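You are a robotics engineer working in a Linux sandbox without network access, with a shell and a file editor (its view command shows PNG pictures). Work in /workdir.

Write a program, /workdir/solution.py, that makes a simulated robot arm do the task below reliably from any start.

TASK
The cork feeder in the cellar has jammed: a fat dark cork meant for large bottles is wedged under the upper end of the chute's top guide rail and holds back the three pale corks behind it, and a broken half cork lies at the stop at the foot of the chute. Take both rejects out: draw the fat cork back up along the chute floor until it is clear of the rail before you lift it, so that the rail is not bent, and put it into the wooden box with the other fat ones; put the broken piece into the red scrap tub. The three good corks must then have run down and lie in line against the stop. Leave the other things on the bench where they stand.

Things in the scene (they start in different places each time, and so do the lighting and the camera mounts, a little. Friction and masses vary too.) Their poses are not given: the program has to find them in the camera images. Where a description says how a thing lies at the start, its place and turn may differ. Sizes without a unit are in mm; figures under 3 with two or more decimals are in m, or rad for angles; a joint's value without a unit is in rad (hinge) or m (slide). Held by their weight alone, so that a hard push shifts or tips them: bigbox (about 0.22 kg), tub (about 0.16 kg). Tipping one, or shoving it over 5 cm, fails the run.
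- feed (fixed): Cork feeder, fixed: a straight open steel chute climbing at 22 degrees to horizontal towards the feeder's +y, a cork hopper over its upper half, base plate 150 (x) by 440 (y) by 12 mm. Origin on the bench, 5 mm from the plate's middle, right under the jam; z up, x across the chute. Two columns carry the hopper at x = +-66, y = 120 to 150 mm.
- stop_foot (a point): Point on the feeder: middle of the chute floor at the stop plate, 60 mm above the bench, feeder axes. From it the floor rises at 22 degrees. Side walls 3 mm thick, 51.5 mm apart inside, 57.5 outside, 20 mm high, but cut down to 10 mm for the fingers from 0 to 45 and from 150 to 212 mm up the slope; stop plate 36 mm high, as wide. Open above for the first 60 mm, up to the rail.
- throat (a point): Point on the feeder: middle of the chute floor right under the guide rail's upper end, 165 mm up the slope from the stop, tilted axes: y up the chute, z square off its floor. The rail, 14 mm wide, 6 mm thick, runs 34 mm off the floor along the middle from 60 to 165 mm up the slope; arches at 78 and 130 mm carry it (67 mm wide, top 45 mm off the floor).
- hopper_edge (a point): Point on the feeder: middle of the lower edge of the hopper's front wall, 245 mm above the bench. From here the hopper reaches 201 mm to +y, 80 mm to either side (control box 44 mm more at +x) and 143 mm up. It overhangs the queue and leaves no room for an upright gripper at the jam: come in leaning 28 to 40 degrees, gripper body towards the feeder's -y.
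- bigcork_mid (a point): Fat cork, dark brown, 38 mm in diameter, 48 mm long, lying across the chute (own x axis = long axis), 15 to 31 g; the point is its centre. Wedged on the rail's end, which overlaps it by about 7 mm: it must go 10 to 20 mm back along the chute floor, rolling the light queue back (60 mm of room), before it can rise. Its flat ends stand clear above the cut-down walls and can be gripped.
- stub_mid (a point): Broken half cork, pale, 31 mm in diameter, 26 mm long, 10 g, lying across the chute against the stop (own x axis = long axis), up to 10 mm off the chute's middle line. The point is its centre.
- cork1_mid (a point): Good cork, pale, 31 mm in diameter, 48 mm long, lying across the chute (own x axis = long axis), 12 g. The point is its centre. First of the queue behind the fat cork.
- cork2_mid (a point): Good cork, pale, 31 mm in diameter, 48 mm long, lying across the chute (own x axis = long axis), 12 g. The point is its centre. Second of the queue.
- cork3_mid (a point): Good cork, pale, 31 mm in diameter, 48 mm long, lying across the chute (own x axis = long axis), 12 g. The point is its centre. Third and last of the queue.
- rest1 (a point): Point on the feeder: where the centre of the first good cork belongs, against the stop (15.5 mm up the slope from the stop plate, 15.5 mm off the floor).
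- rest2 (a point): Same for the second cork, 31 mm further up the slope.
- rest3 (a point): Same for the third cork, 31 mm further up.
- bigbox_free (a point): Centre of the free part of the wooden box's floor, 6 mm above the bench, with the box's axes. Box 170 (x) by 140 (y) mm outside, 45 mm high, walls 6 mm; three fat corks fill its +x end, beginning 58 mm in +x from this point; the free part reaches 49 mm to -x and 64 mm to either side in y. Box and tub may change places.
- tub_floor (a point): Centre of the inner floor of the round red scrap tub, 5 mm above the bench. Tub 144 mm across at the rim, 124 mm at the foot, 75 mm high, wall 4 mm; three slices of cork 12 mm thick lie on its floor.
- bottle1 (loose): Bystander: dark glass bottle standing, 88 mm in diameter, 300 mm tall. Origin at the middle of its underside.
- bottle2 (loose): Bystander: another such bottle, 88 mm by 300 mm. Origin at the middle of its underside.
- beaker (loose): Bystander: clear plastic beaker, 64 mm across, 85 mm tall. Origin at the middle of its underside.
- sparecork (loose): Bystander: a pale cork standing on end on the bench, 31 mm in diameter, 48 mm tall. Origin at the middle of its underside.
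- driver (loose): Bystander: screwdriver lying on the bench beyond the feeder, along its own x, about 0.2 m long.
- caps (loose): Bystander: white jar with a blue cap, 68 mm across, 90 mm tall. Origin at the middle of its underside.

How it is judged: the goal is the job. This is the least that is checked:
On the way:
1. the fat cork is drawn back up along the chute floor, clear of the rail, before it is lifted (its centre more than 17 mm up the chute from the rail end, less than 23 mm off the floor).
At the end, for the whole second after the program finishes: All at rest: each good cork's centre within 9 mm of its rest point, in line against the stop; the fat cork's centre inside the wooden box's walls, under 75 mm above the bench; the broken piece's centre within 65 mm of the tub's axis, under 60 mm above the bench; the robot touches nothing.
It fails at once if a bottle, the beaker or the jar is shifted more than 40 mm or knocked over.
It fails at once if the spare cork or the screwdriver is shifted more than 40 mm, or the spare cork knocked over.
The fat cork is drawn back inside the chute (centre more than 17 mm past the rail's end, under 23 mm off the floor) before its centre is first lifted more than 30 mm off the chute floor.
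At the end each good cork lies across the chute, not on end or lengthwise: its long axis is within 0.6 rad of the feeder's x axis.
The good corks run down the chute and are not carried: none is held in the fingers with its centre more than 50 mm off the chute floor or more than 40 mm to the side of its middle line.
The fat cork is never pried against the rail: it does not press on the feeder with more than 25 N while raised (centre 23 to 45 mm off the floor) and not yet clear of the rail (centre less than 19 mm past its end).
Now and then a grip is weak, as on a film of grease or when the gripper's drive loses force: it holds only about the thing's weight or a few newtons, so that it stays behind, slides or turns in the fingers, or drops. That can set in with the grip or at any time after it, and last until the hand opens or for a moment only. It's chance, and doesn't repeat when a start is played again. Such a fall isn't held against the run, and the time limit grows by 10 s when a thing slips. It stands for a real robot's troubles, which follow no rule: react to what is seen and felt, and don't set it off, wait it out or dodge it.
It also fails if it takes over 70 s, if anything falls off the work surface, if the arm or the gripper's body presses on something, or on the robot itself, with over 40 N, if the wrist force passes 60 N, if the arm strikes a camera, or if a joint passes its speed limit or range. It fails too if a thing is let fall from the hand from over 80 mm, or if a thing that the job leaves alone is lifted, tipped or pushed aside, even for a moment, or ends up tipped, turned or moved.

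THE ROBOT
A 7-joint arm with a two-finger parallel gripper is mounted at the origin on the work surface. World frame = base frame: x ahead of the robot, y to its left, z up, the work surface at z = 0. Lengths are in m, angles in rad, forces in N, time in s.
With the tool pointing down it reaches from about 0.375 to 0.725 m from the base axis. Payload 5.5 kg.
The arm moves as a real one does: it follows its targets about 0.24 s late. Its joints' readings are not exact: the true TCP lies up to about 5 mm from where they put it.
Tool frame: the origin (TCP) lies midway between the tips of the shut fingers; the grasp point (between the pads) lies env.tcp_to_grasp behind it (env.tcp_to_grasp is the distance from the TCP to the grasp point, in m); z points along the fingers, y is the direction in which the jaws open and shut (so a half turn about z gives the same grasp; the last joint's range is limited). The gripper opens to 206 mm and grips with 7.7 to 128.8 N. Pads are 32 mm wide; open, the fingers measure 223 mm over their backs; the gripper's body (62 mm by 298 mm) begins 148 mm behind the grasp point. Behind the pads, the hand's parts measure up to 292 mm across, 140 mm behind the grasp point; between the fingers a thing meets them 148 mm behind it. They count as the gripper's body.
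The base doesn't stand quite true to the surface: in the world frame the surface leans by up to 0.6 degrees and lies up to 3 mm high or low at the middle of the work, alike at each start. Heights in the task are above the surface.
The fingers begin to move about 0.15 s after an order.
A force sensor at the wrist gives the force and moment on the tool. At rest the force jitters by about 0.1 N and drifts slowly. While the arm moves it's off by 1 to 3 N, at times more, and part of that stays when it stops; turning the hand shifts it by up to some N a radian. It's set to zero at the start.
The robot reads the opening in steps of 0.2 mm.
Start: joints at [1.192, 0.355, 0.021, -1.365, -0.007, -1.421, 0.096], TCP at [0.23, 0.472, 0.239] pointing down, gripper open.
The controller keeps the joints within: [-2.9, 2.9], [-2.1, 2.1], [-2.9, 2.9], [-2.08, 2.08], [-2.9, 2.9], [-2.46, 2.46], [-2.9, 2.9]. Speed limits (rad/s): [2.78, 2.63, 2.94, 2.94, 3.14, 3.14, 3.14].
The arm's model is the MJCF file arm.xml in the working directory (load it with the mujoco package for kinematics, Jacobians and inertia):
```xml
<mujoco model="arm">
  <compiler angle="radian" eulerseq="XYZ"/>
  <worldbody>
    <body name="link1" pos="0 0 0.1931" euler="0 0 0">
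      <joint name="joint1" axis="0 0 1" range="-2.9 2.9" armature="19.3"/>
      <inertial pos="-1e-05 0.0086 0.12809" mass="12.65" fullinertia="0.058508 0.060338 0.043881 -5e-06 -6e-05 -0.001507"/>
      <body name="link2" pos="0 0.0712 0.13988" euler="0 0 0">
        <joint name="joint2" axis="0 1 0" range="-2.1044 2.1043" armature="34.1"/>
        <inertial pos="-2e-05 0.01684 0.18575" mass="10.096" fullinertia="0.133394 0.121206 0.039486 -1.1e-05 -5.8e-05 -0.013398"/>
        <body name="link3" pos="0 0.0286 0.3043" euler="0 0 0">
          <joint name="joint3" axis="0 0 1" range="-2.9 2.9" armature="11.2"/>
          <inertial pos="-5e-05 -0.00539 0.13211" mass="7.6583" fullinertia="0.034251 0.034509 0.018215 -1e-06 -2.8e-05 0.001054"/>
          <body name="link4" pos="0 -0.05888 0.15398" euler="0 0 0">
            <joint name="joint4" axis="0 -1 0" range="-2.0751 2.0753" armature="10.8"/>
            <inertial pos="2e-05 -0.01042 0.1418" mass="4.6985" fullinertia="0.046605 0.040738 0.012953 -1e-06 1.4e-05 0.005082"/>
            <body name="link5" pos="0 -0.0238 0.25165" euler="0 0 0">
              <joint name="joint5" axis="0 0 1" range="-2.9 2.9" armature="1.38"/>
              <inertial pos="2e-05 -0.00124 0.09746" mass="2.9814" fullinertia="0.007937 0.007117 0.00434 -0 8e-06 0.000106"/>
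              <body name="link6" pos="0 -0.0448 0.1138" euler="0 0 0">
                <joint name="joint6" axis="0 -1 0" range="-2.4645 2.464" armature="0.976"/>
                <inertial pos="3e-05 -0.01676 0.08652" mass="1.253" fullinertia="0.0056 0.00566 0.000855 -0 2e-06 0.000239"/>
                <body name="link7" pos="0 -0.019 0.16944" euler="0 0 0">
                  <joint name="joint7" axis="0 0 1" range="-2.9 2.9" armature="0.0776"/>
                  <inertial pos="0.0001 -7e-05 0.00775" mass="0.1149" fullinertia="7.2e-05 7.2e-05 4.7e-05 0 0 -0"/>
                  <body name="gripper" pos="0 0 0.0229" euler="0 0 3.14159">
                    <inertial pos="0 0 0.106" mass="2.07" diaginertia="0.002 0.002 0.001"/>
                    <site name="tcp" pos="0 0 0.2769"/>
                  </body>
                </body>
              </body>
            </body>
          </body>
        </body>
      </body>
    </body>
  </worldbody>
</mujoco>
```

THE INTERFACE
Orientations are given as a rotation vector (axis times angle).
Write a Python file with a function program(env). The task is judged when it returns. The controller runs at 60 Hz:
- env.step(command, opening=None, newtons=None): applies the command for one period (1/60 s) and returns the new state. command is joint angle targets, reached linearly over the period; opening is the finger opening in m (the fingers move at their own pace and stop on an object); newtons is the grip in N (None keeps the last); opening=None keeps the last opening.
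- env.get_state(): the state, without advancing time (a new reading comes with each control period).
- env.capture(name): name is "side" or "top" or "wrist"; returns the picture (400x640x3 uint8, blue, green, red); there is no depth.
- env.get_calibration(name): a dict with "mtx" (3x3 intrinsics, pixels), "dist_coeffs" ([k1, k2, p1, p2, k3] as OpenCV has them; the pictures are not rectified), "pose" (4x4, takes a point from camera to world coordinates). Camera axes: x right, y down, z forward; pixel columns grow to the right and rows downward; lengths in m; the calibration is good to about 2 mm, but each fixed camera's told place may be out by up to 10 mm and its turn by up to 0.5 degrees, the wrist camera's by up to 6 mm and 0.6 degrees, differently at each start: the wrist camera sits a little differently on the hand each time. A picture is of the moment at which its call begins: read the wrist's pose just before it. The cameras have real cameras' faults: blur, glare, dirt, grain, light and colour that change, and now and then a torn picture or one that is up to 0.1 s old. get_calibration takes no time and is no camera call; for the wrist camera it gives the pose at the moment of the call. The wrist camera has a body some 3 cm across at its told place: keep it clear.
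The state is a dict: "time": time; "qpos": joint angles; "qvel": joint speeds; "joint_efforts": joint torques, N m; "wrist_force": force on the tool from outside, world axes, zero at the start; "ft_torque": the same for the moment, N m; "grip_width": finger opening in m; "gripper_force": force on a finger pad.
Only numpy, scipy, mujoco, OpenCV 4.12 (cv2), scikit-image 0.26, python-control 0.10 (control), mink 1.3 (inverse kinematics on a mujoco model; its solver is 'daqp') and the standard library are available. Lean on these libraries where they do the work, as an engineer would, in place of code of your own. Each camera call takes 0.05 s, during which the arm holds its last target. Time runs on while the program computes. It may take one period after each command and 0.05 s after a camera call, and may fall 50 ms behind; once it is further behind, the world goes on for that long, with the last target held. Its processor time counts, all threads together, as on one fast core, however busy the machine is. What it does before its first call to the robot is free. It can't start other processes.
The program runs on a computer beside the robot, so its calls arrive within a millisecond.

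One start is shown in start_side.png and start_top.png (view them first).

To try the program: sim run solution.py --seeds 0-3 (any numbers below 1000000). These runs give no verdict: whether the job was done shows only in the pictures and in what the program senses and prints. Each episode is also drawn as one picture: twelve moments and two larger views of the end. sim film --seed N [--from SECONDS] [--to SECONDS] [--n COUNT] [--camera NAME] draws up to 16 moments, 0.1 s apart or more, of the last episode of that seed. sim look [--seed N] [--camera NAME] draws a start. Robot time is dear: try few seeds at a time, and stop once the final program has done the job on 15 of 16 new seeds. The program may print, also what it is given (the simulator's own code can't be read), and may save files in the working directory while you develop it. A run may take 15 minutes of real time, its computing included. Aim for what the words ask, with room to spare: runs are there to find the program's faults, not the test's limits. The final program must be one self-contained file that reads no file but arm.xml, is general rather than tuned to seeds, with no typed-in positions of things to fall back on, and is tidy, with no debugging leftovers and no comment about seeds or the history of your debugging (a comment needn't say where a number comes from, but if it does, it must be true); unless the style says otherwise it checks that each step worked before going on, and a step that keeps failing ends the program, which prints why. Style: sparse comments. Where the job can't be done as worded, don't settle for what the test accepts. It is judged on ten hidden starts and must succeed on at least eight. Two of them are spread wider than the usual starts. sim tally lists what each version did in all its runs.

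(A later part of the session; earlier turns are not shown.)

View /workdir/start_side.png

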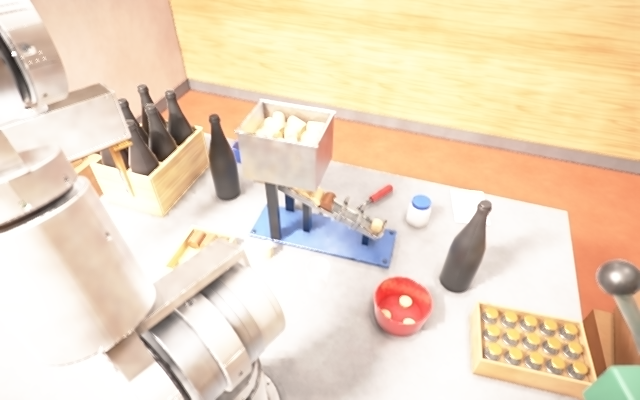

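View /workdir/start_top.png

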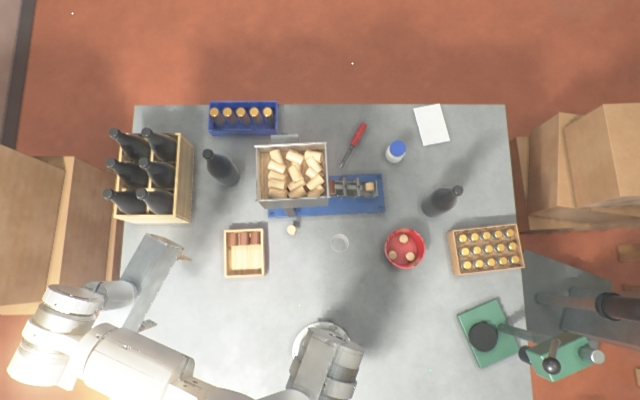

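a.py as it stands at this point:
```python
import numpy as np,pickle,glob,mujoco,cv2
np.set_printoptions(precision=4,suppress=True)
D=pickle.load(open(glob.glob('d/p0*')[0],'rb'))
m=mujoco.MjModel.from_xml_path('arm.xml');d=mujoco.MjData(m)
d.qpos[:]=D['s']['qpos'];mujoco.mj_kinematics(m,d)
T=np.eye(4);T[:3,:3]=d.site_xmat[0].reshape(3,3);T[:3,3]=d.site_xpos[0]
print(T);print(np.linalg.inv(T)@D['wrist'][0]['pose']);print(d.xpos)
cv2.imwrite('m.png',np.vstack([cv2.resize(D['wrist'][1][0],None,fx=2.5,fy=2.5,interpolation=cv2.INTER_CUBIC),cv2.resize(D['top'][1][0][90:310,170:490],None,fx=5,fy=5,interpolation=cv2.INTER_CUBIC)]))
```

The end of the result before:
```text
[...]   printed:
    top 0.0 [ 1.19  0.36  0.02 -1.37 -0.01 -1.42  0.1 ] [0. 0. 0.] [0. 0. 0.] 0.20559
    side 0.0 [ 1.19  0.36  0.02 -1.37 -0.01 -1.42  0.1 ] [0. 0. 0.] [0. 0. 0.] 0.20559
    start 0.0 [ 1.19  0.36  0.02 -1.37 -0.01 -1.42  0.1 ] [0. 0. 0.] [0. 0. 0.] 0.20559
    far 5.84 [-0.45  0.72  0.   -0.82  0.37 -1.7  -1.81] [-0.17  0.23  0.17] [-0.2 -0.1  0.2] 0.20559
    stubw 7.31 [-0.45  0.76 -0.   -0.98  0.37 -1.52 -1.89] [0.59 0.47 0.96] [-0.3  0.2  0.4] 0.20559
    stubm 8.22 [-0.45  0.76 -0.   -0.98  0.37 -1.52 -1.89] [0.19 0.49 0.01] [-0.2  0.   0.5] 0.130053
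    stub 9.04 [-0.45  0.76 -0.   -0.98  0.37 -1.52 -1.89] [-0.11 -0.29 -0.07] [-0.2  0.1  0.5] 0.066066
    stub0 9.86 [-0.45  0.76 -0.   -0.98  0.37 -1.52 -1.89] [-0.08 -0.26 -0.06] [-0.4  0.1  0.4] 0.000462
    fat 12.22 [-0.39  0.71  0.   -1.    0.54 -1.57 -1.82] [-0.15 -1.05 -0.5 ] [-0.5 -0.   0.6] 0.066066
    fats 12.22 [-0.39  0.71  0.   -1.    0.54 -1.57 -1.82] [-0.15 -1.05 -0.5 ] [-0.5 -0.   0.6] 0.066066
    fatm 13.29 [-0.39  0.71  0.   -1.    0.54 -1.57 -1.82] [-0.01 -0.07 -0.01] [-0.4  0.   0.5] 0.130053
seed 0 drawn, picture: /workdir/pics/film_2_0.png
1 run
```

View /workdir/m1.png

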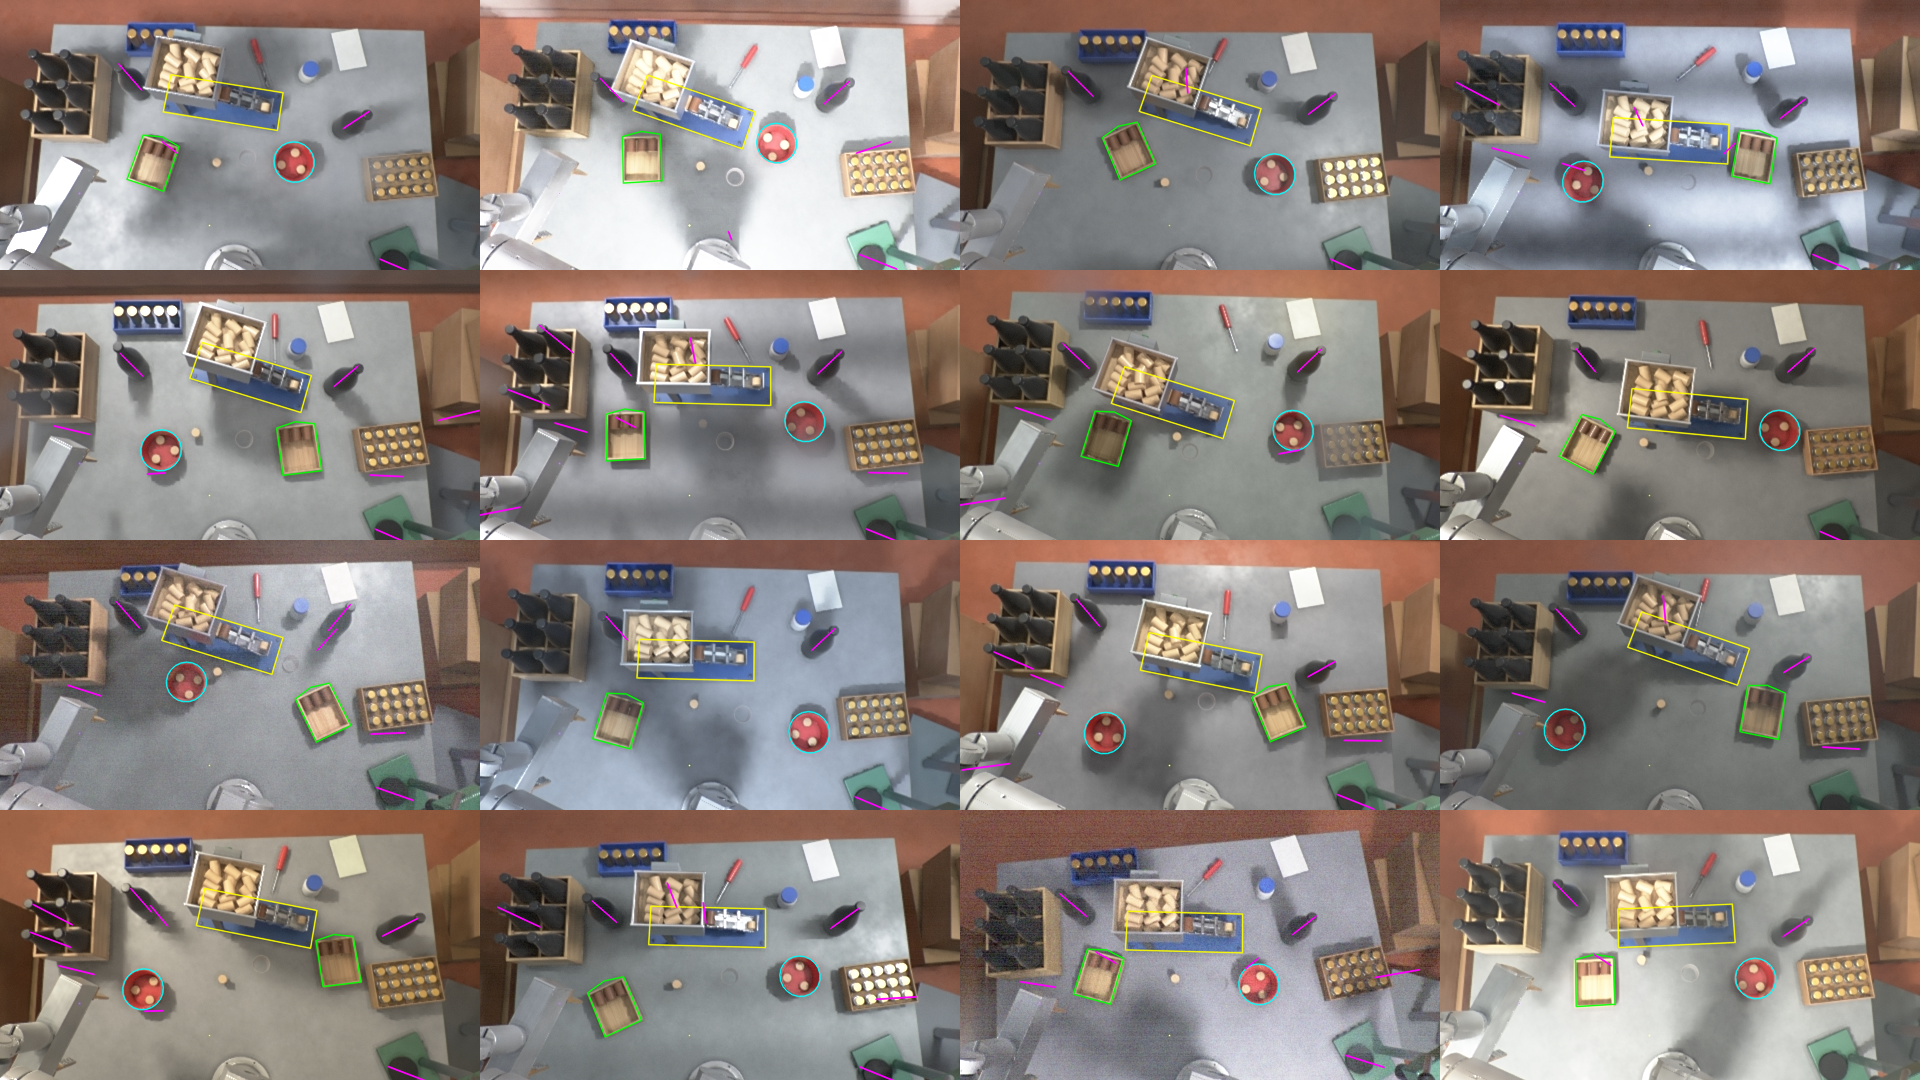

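```bash
cd /workdir; cat > a.py <<'E'
import numpy as np,pickle,glob,cv2
D=pickle.load(open(glob.glob('d/p1*')[0],'rb'))
z=lambda im,f:cv2.resize(im,None,fx=f,fy=f,interpolation=cv2.INTER_CUBIC)
c=lambda k:z(D[k][0][0:290,170:450],3.5)
cv2.imwrite('m.png',np.vstack([np.hstack([c('far'),c('stubw')]),np.hstack([c('stub'),c('fat')])]))
E
python a.py
```

View /workdir/m.png

View /workdir/pics/film_2_0.png

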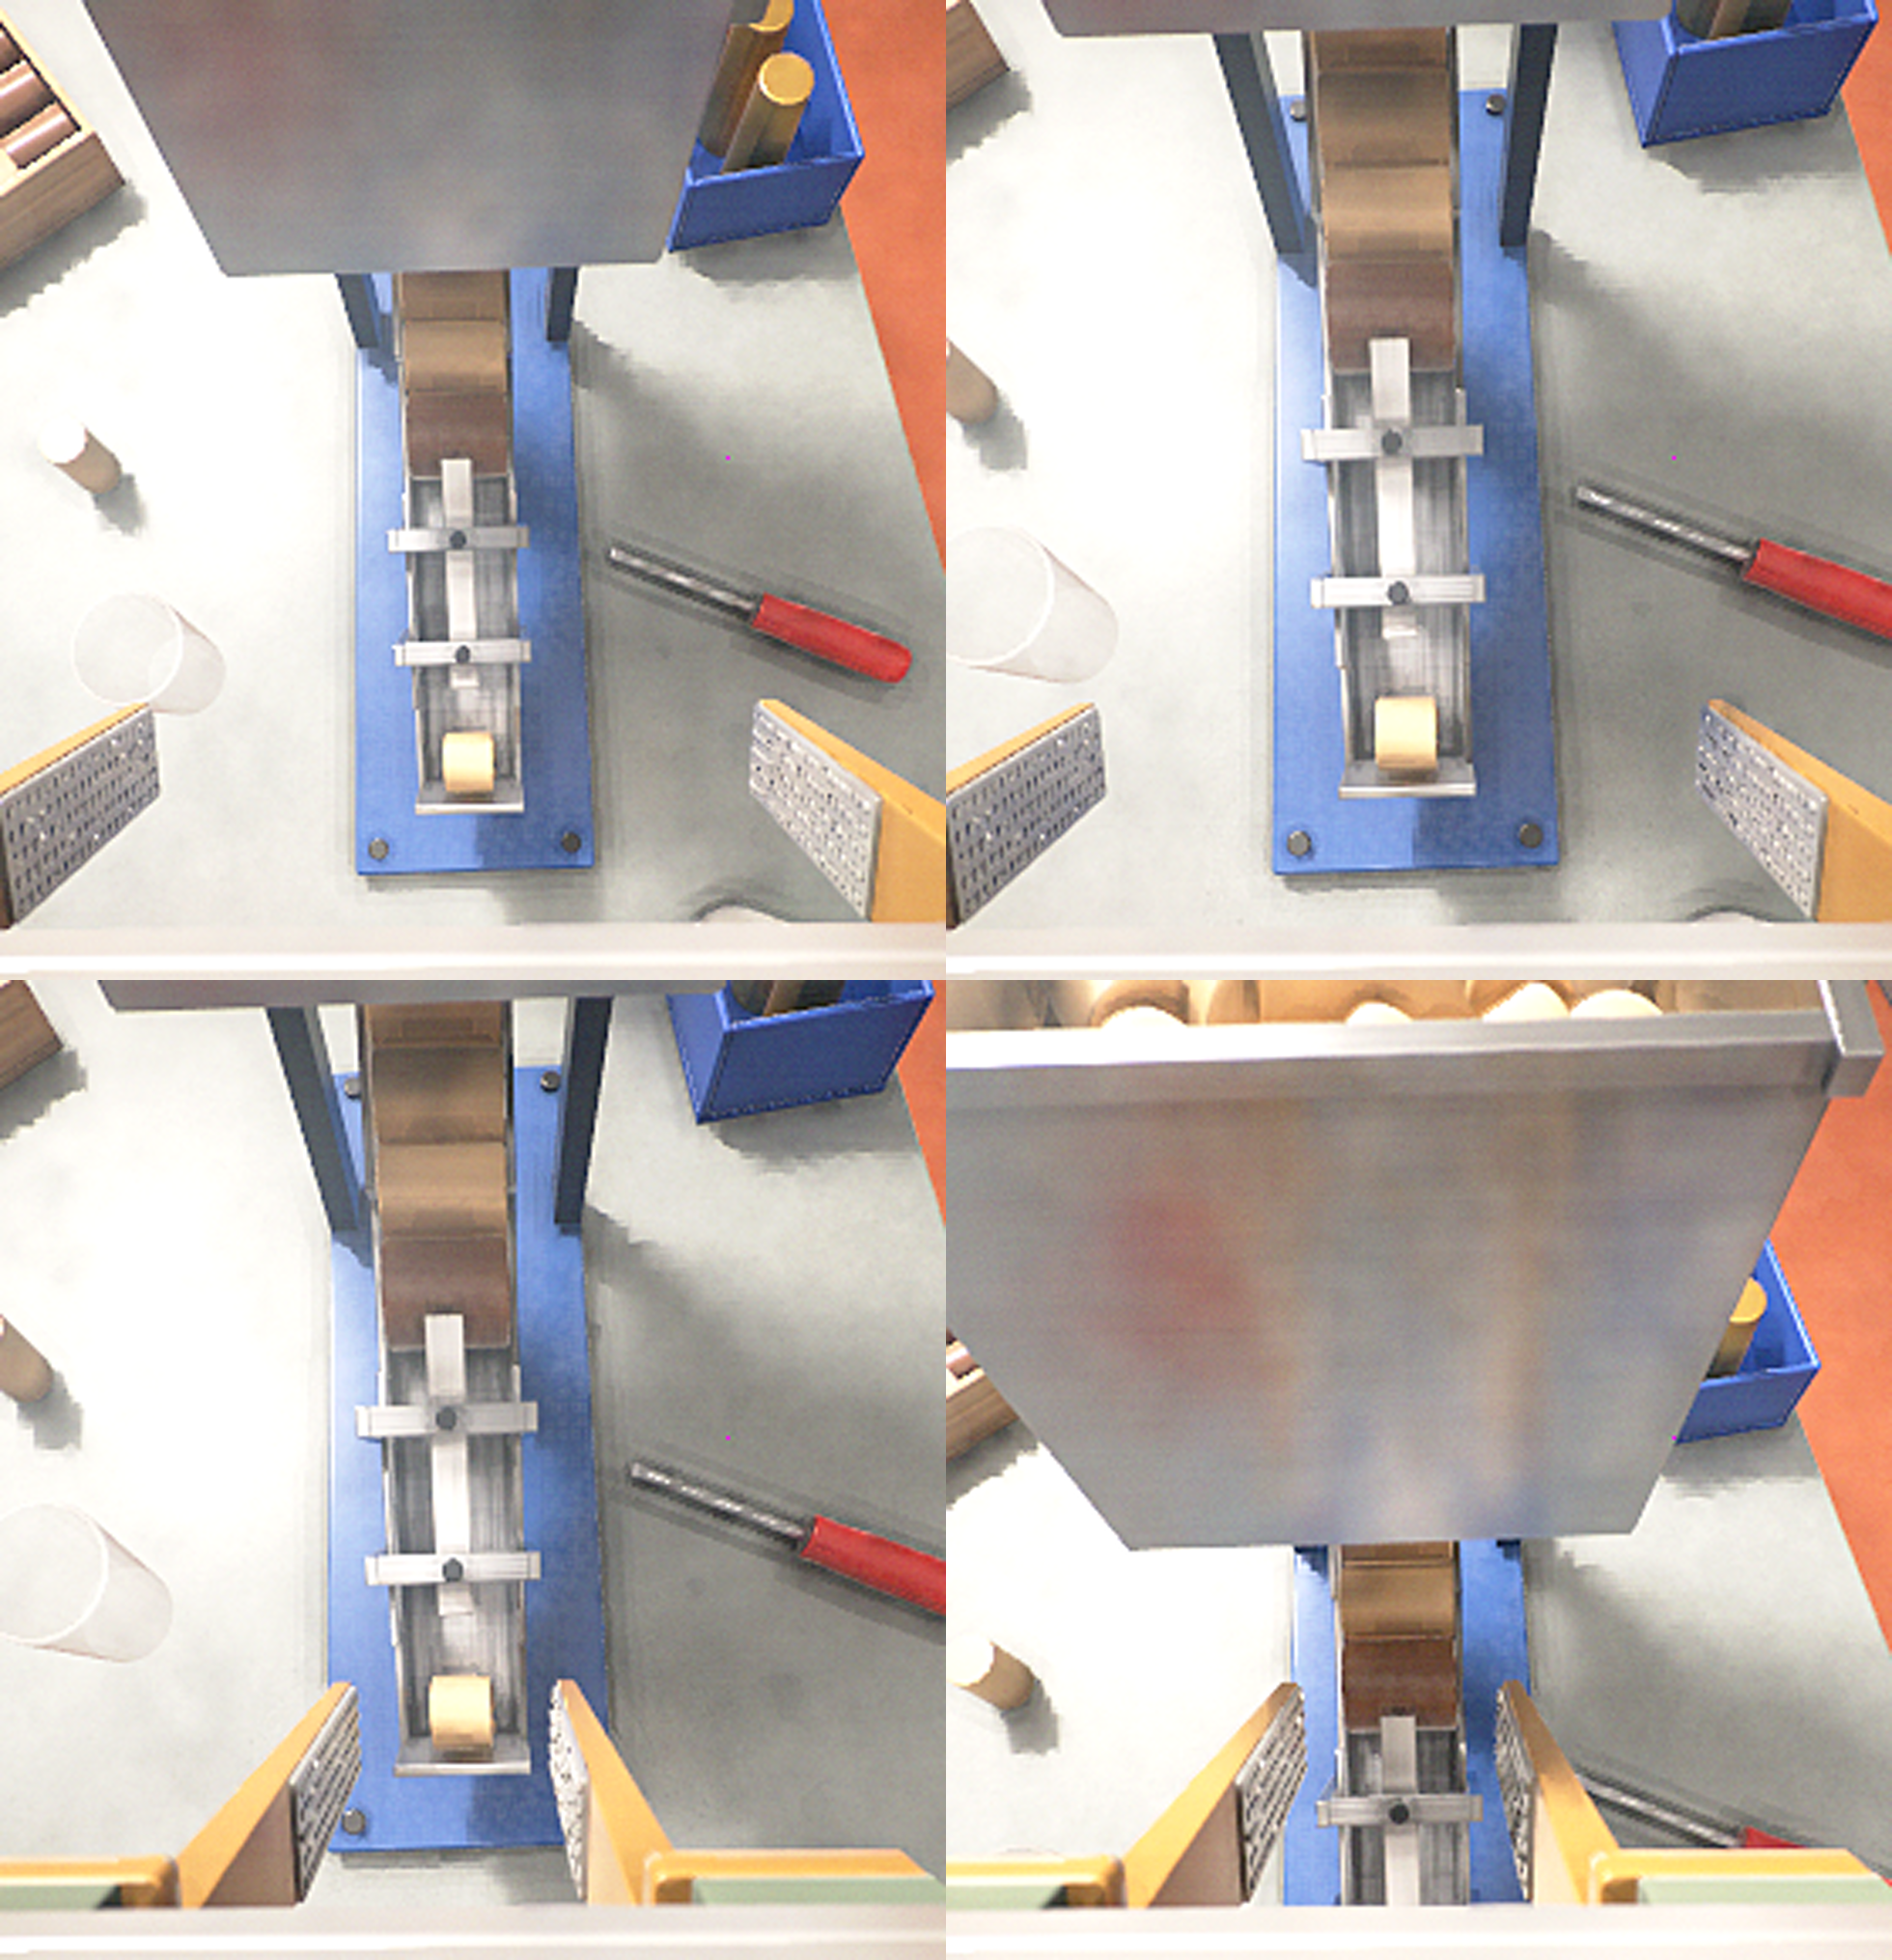

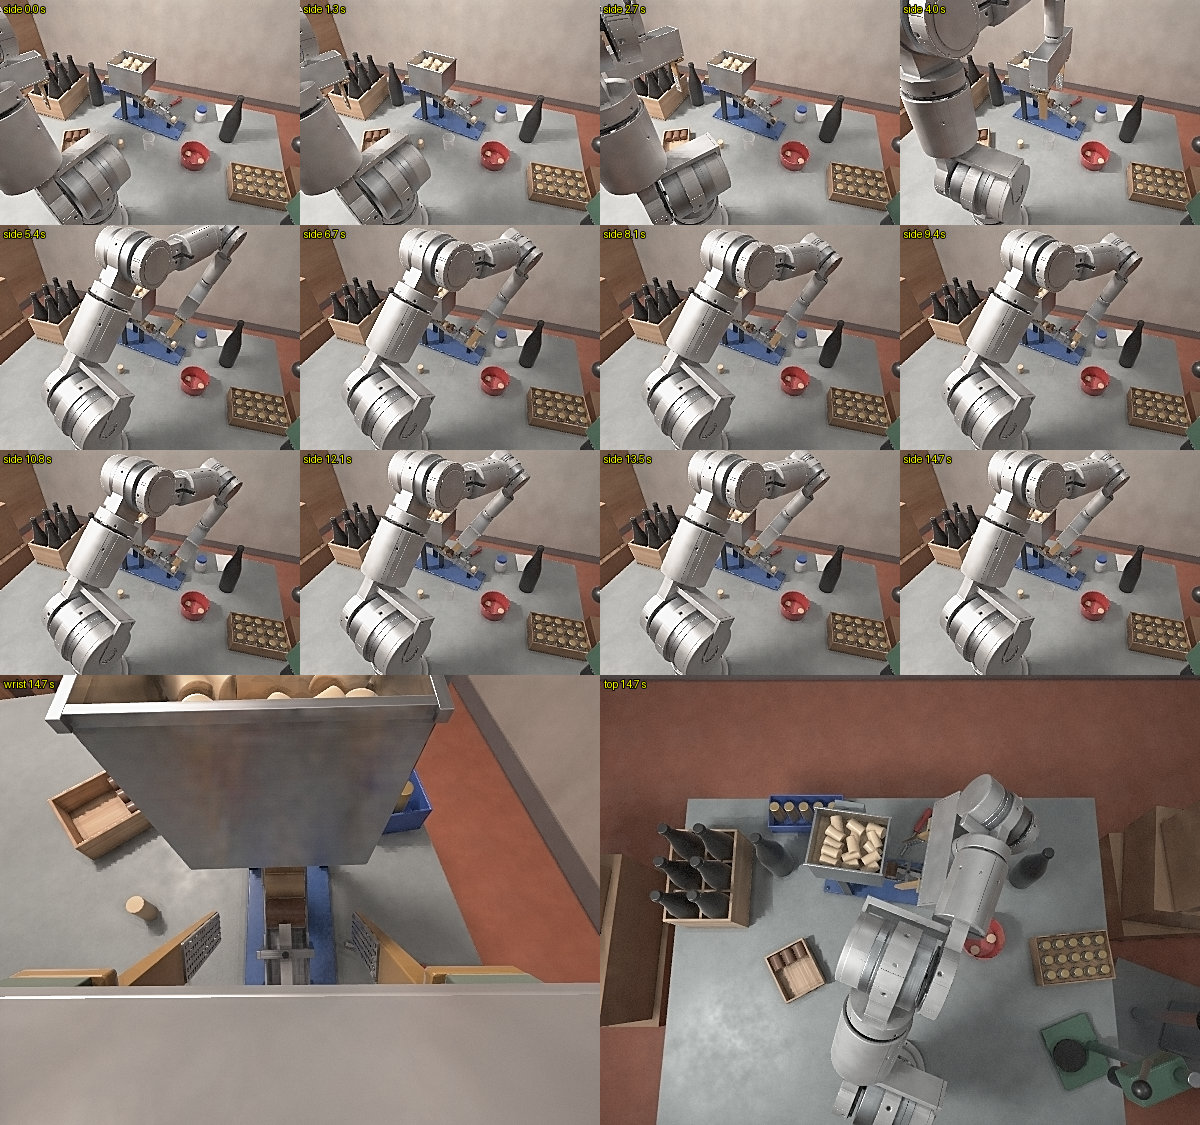

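```bash
cd /workdir; for s in 2 9 11; do sim run probe1.py --seeds $s-$s | head -2; done; cat > a.py <<'E'
import numpy as np,pickle,glob,cv2
np.set_printoptions(precision=4,suppress=True)
z=lambda im,f:cv2.resize(im,None,fx=f,fy=f,interpolation=cv2.INTER_CUBIC)
o=[]
for f in sorted(glob.glob('d/p1*')):
    D=pickle.load(open(f,'rb'));k='stubm';print(f,(np.linalg.inv(D[k][2])@D[k][1]['pose'])[:3].ravel(),D[k][1]['mtx'].ravel())
    o.append(z(D[k][0][0:290,150:460],3))
cv2.imwrite('m.png',np.vstack([np.hstack(o[:2]),np.hstack(o[2:])]))
D=pickle.load(open(glob.glob('d/p1_64*')[0],'rb'))
cv2.imwrite('m0.png',np.vstack([np.hstack([z(D[k][0][195:285,a:a+100],9) for a in A]) for k,A in (('stubw',(130,380)),('stubm',(170,340)))]))
E
python a.py
```

View /workdir/m.png

View /workdir/m0.png

```text
seed 2: ran (14.64 s, 0.61 s of it while the program computed)
  peaks (forces smoothed over 0.04 s; joint_speed as a share of its limit): {'wrist_N': 2.19, 'joint_speed': 0.42}
seed 9: ran (15.12 s, 0.58 s of it while the program computed)
  peaks (forces smoothed over 0.04 s; joint_speed as a share of its limit): {'wrist_N': 2.18, 'joint_speed': 0.42}
seed 11: stopped at 3.35 s: the force at the wrist passed 60 N (3.35 s, 0.56 s of it while the program computed)
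  peaks (forces smoothed over 0.04 s; joint_speed as a share of its limit): {'wrist_N': 71.29, 'joint_speed': 0.6}
d/p1_640_4.pkl [-0.001  -0.9783 -0.2072  0.0785  1.     -0.001  -0.0002  0.0139 -0.
 -0.2072  0.9783 -0.2559] [225.6333   0.     316.       0.     241.1667 197.       0.       0.
   1.    ]
d/p1_644_4.pkl [-0.001  -0.9783 -0.2072  0.0785  1.     -0.001  -0.0001  0.014  -0.0001
 -0.2072  0.9783 -0.2559] [225.6333   0.     316.       0.     241.1667 197.       0.       0.
   1.    ]
d/p1_656_40.pkl [-0.001  -0.9783 -0.2072  0.0785  1.     -0.001  -0.0002  0.0139 -0.
 -0.2072  0.9783 -0.2559] [225.6333   0.     316.       0.     241.1667 197.       0.       0.
   1.    ]
Traceback (most recent call last):
  File "/workdir/a.py", line 8, in <module>
    cv2.imwrite('m.png',np.vstack([np.hstack(o[:2]),np.hstack(o[2:])]))
                        ~~~~~~~~~^^^^^^^^^^^^^^^^^^^^^^^^^^^^^^^^^^^^^
ValueError: all the input array dimensions except for the concatenation axis must match exactly, but along dimension 1, the array at index 0 has size 1860 and the array at index 1 has size 930
```

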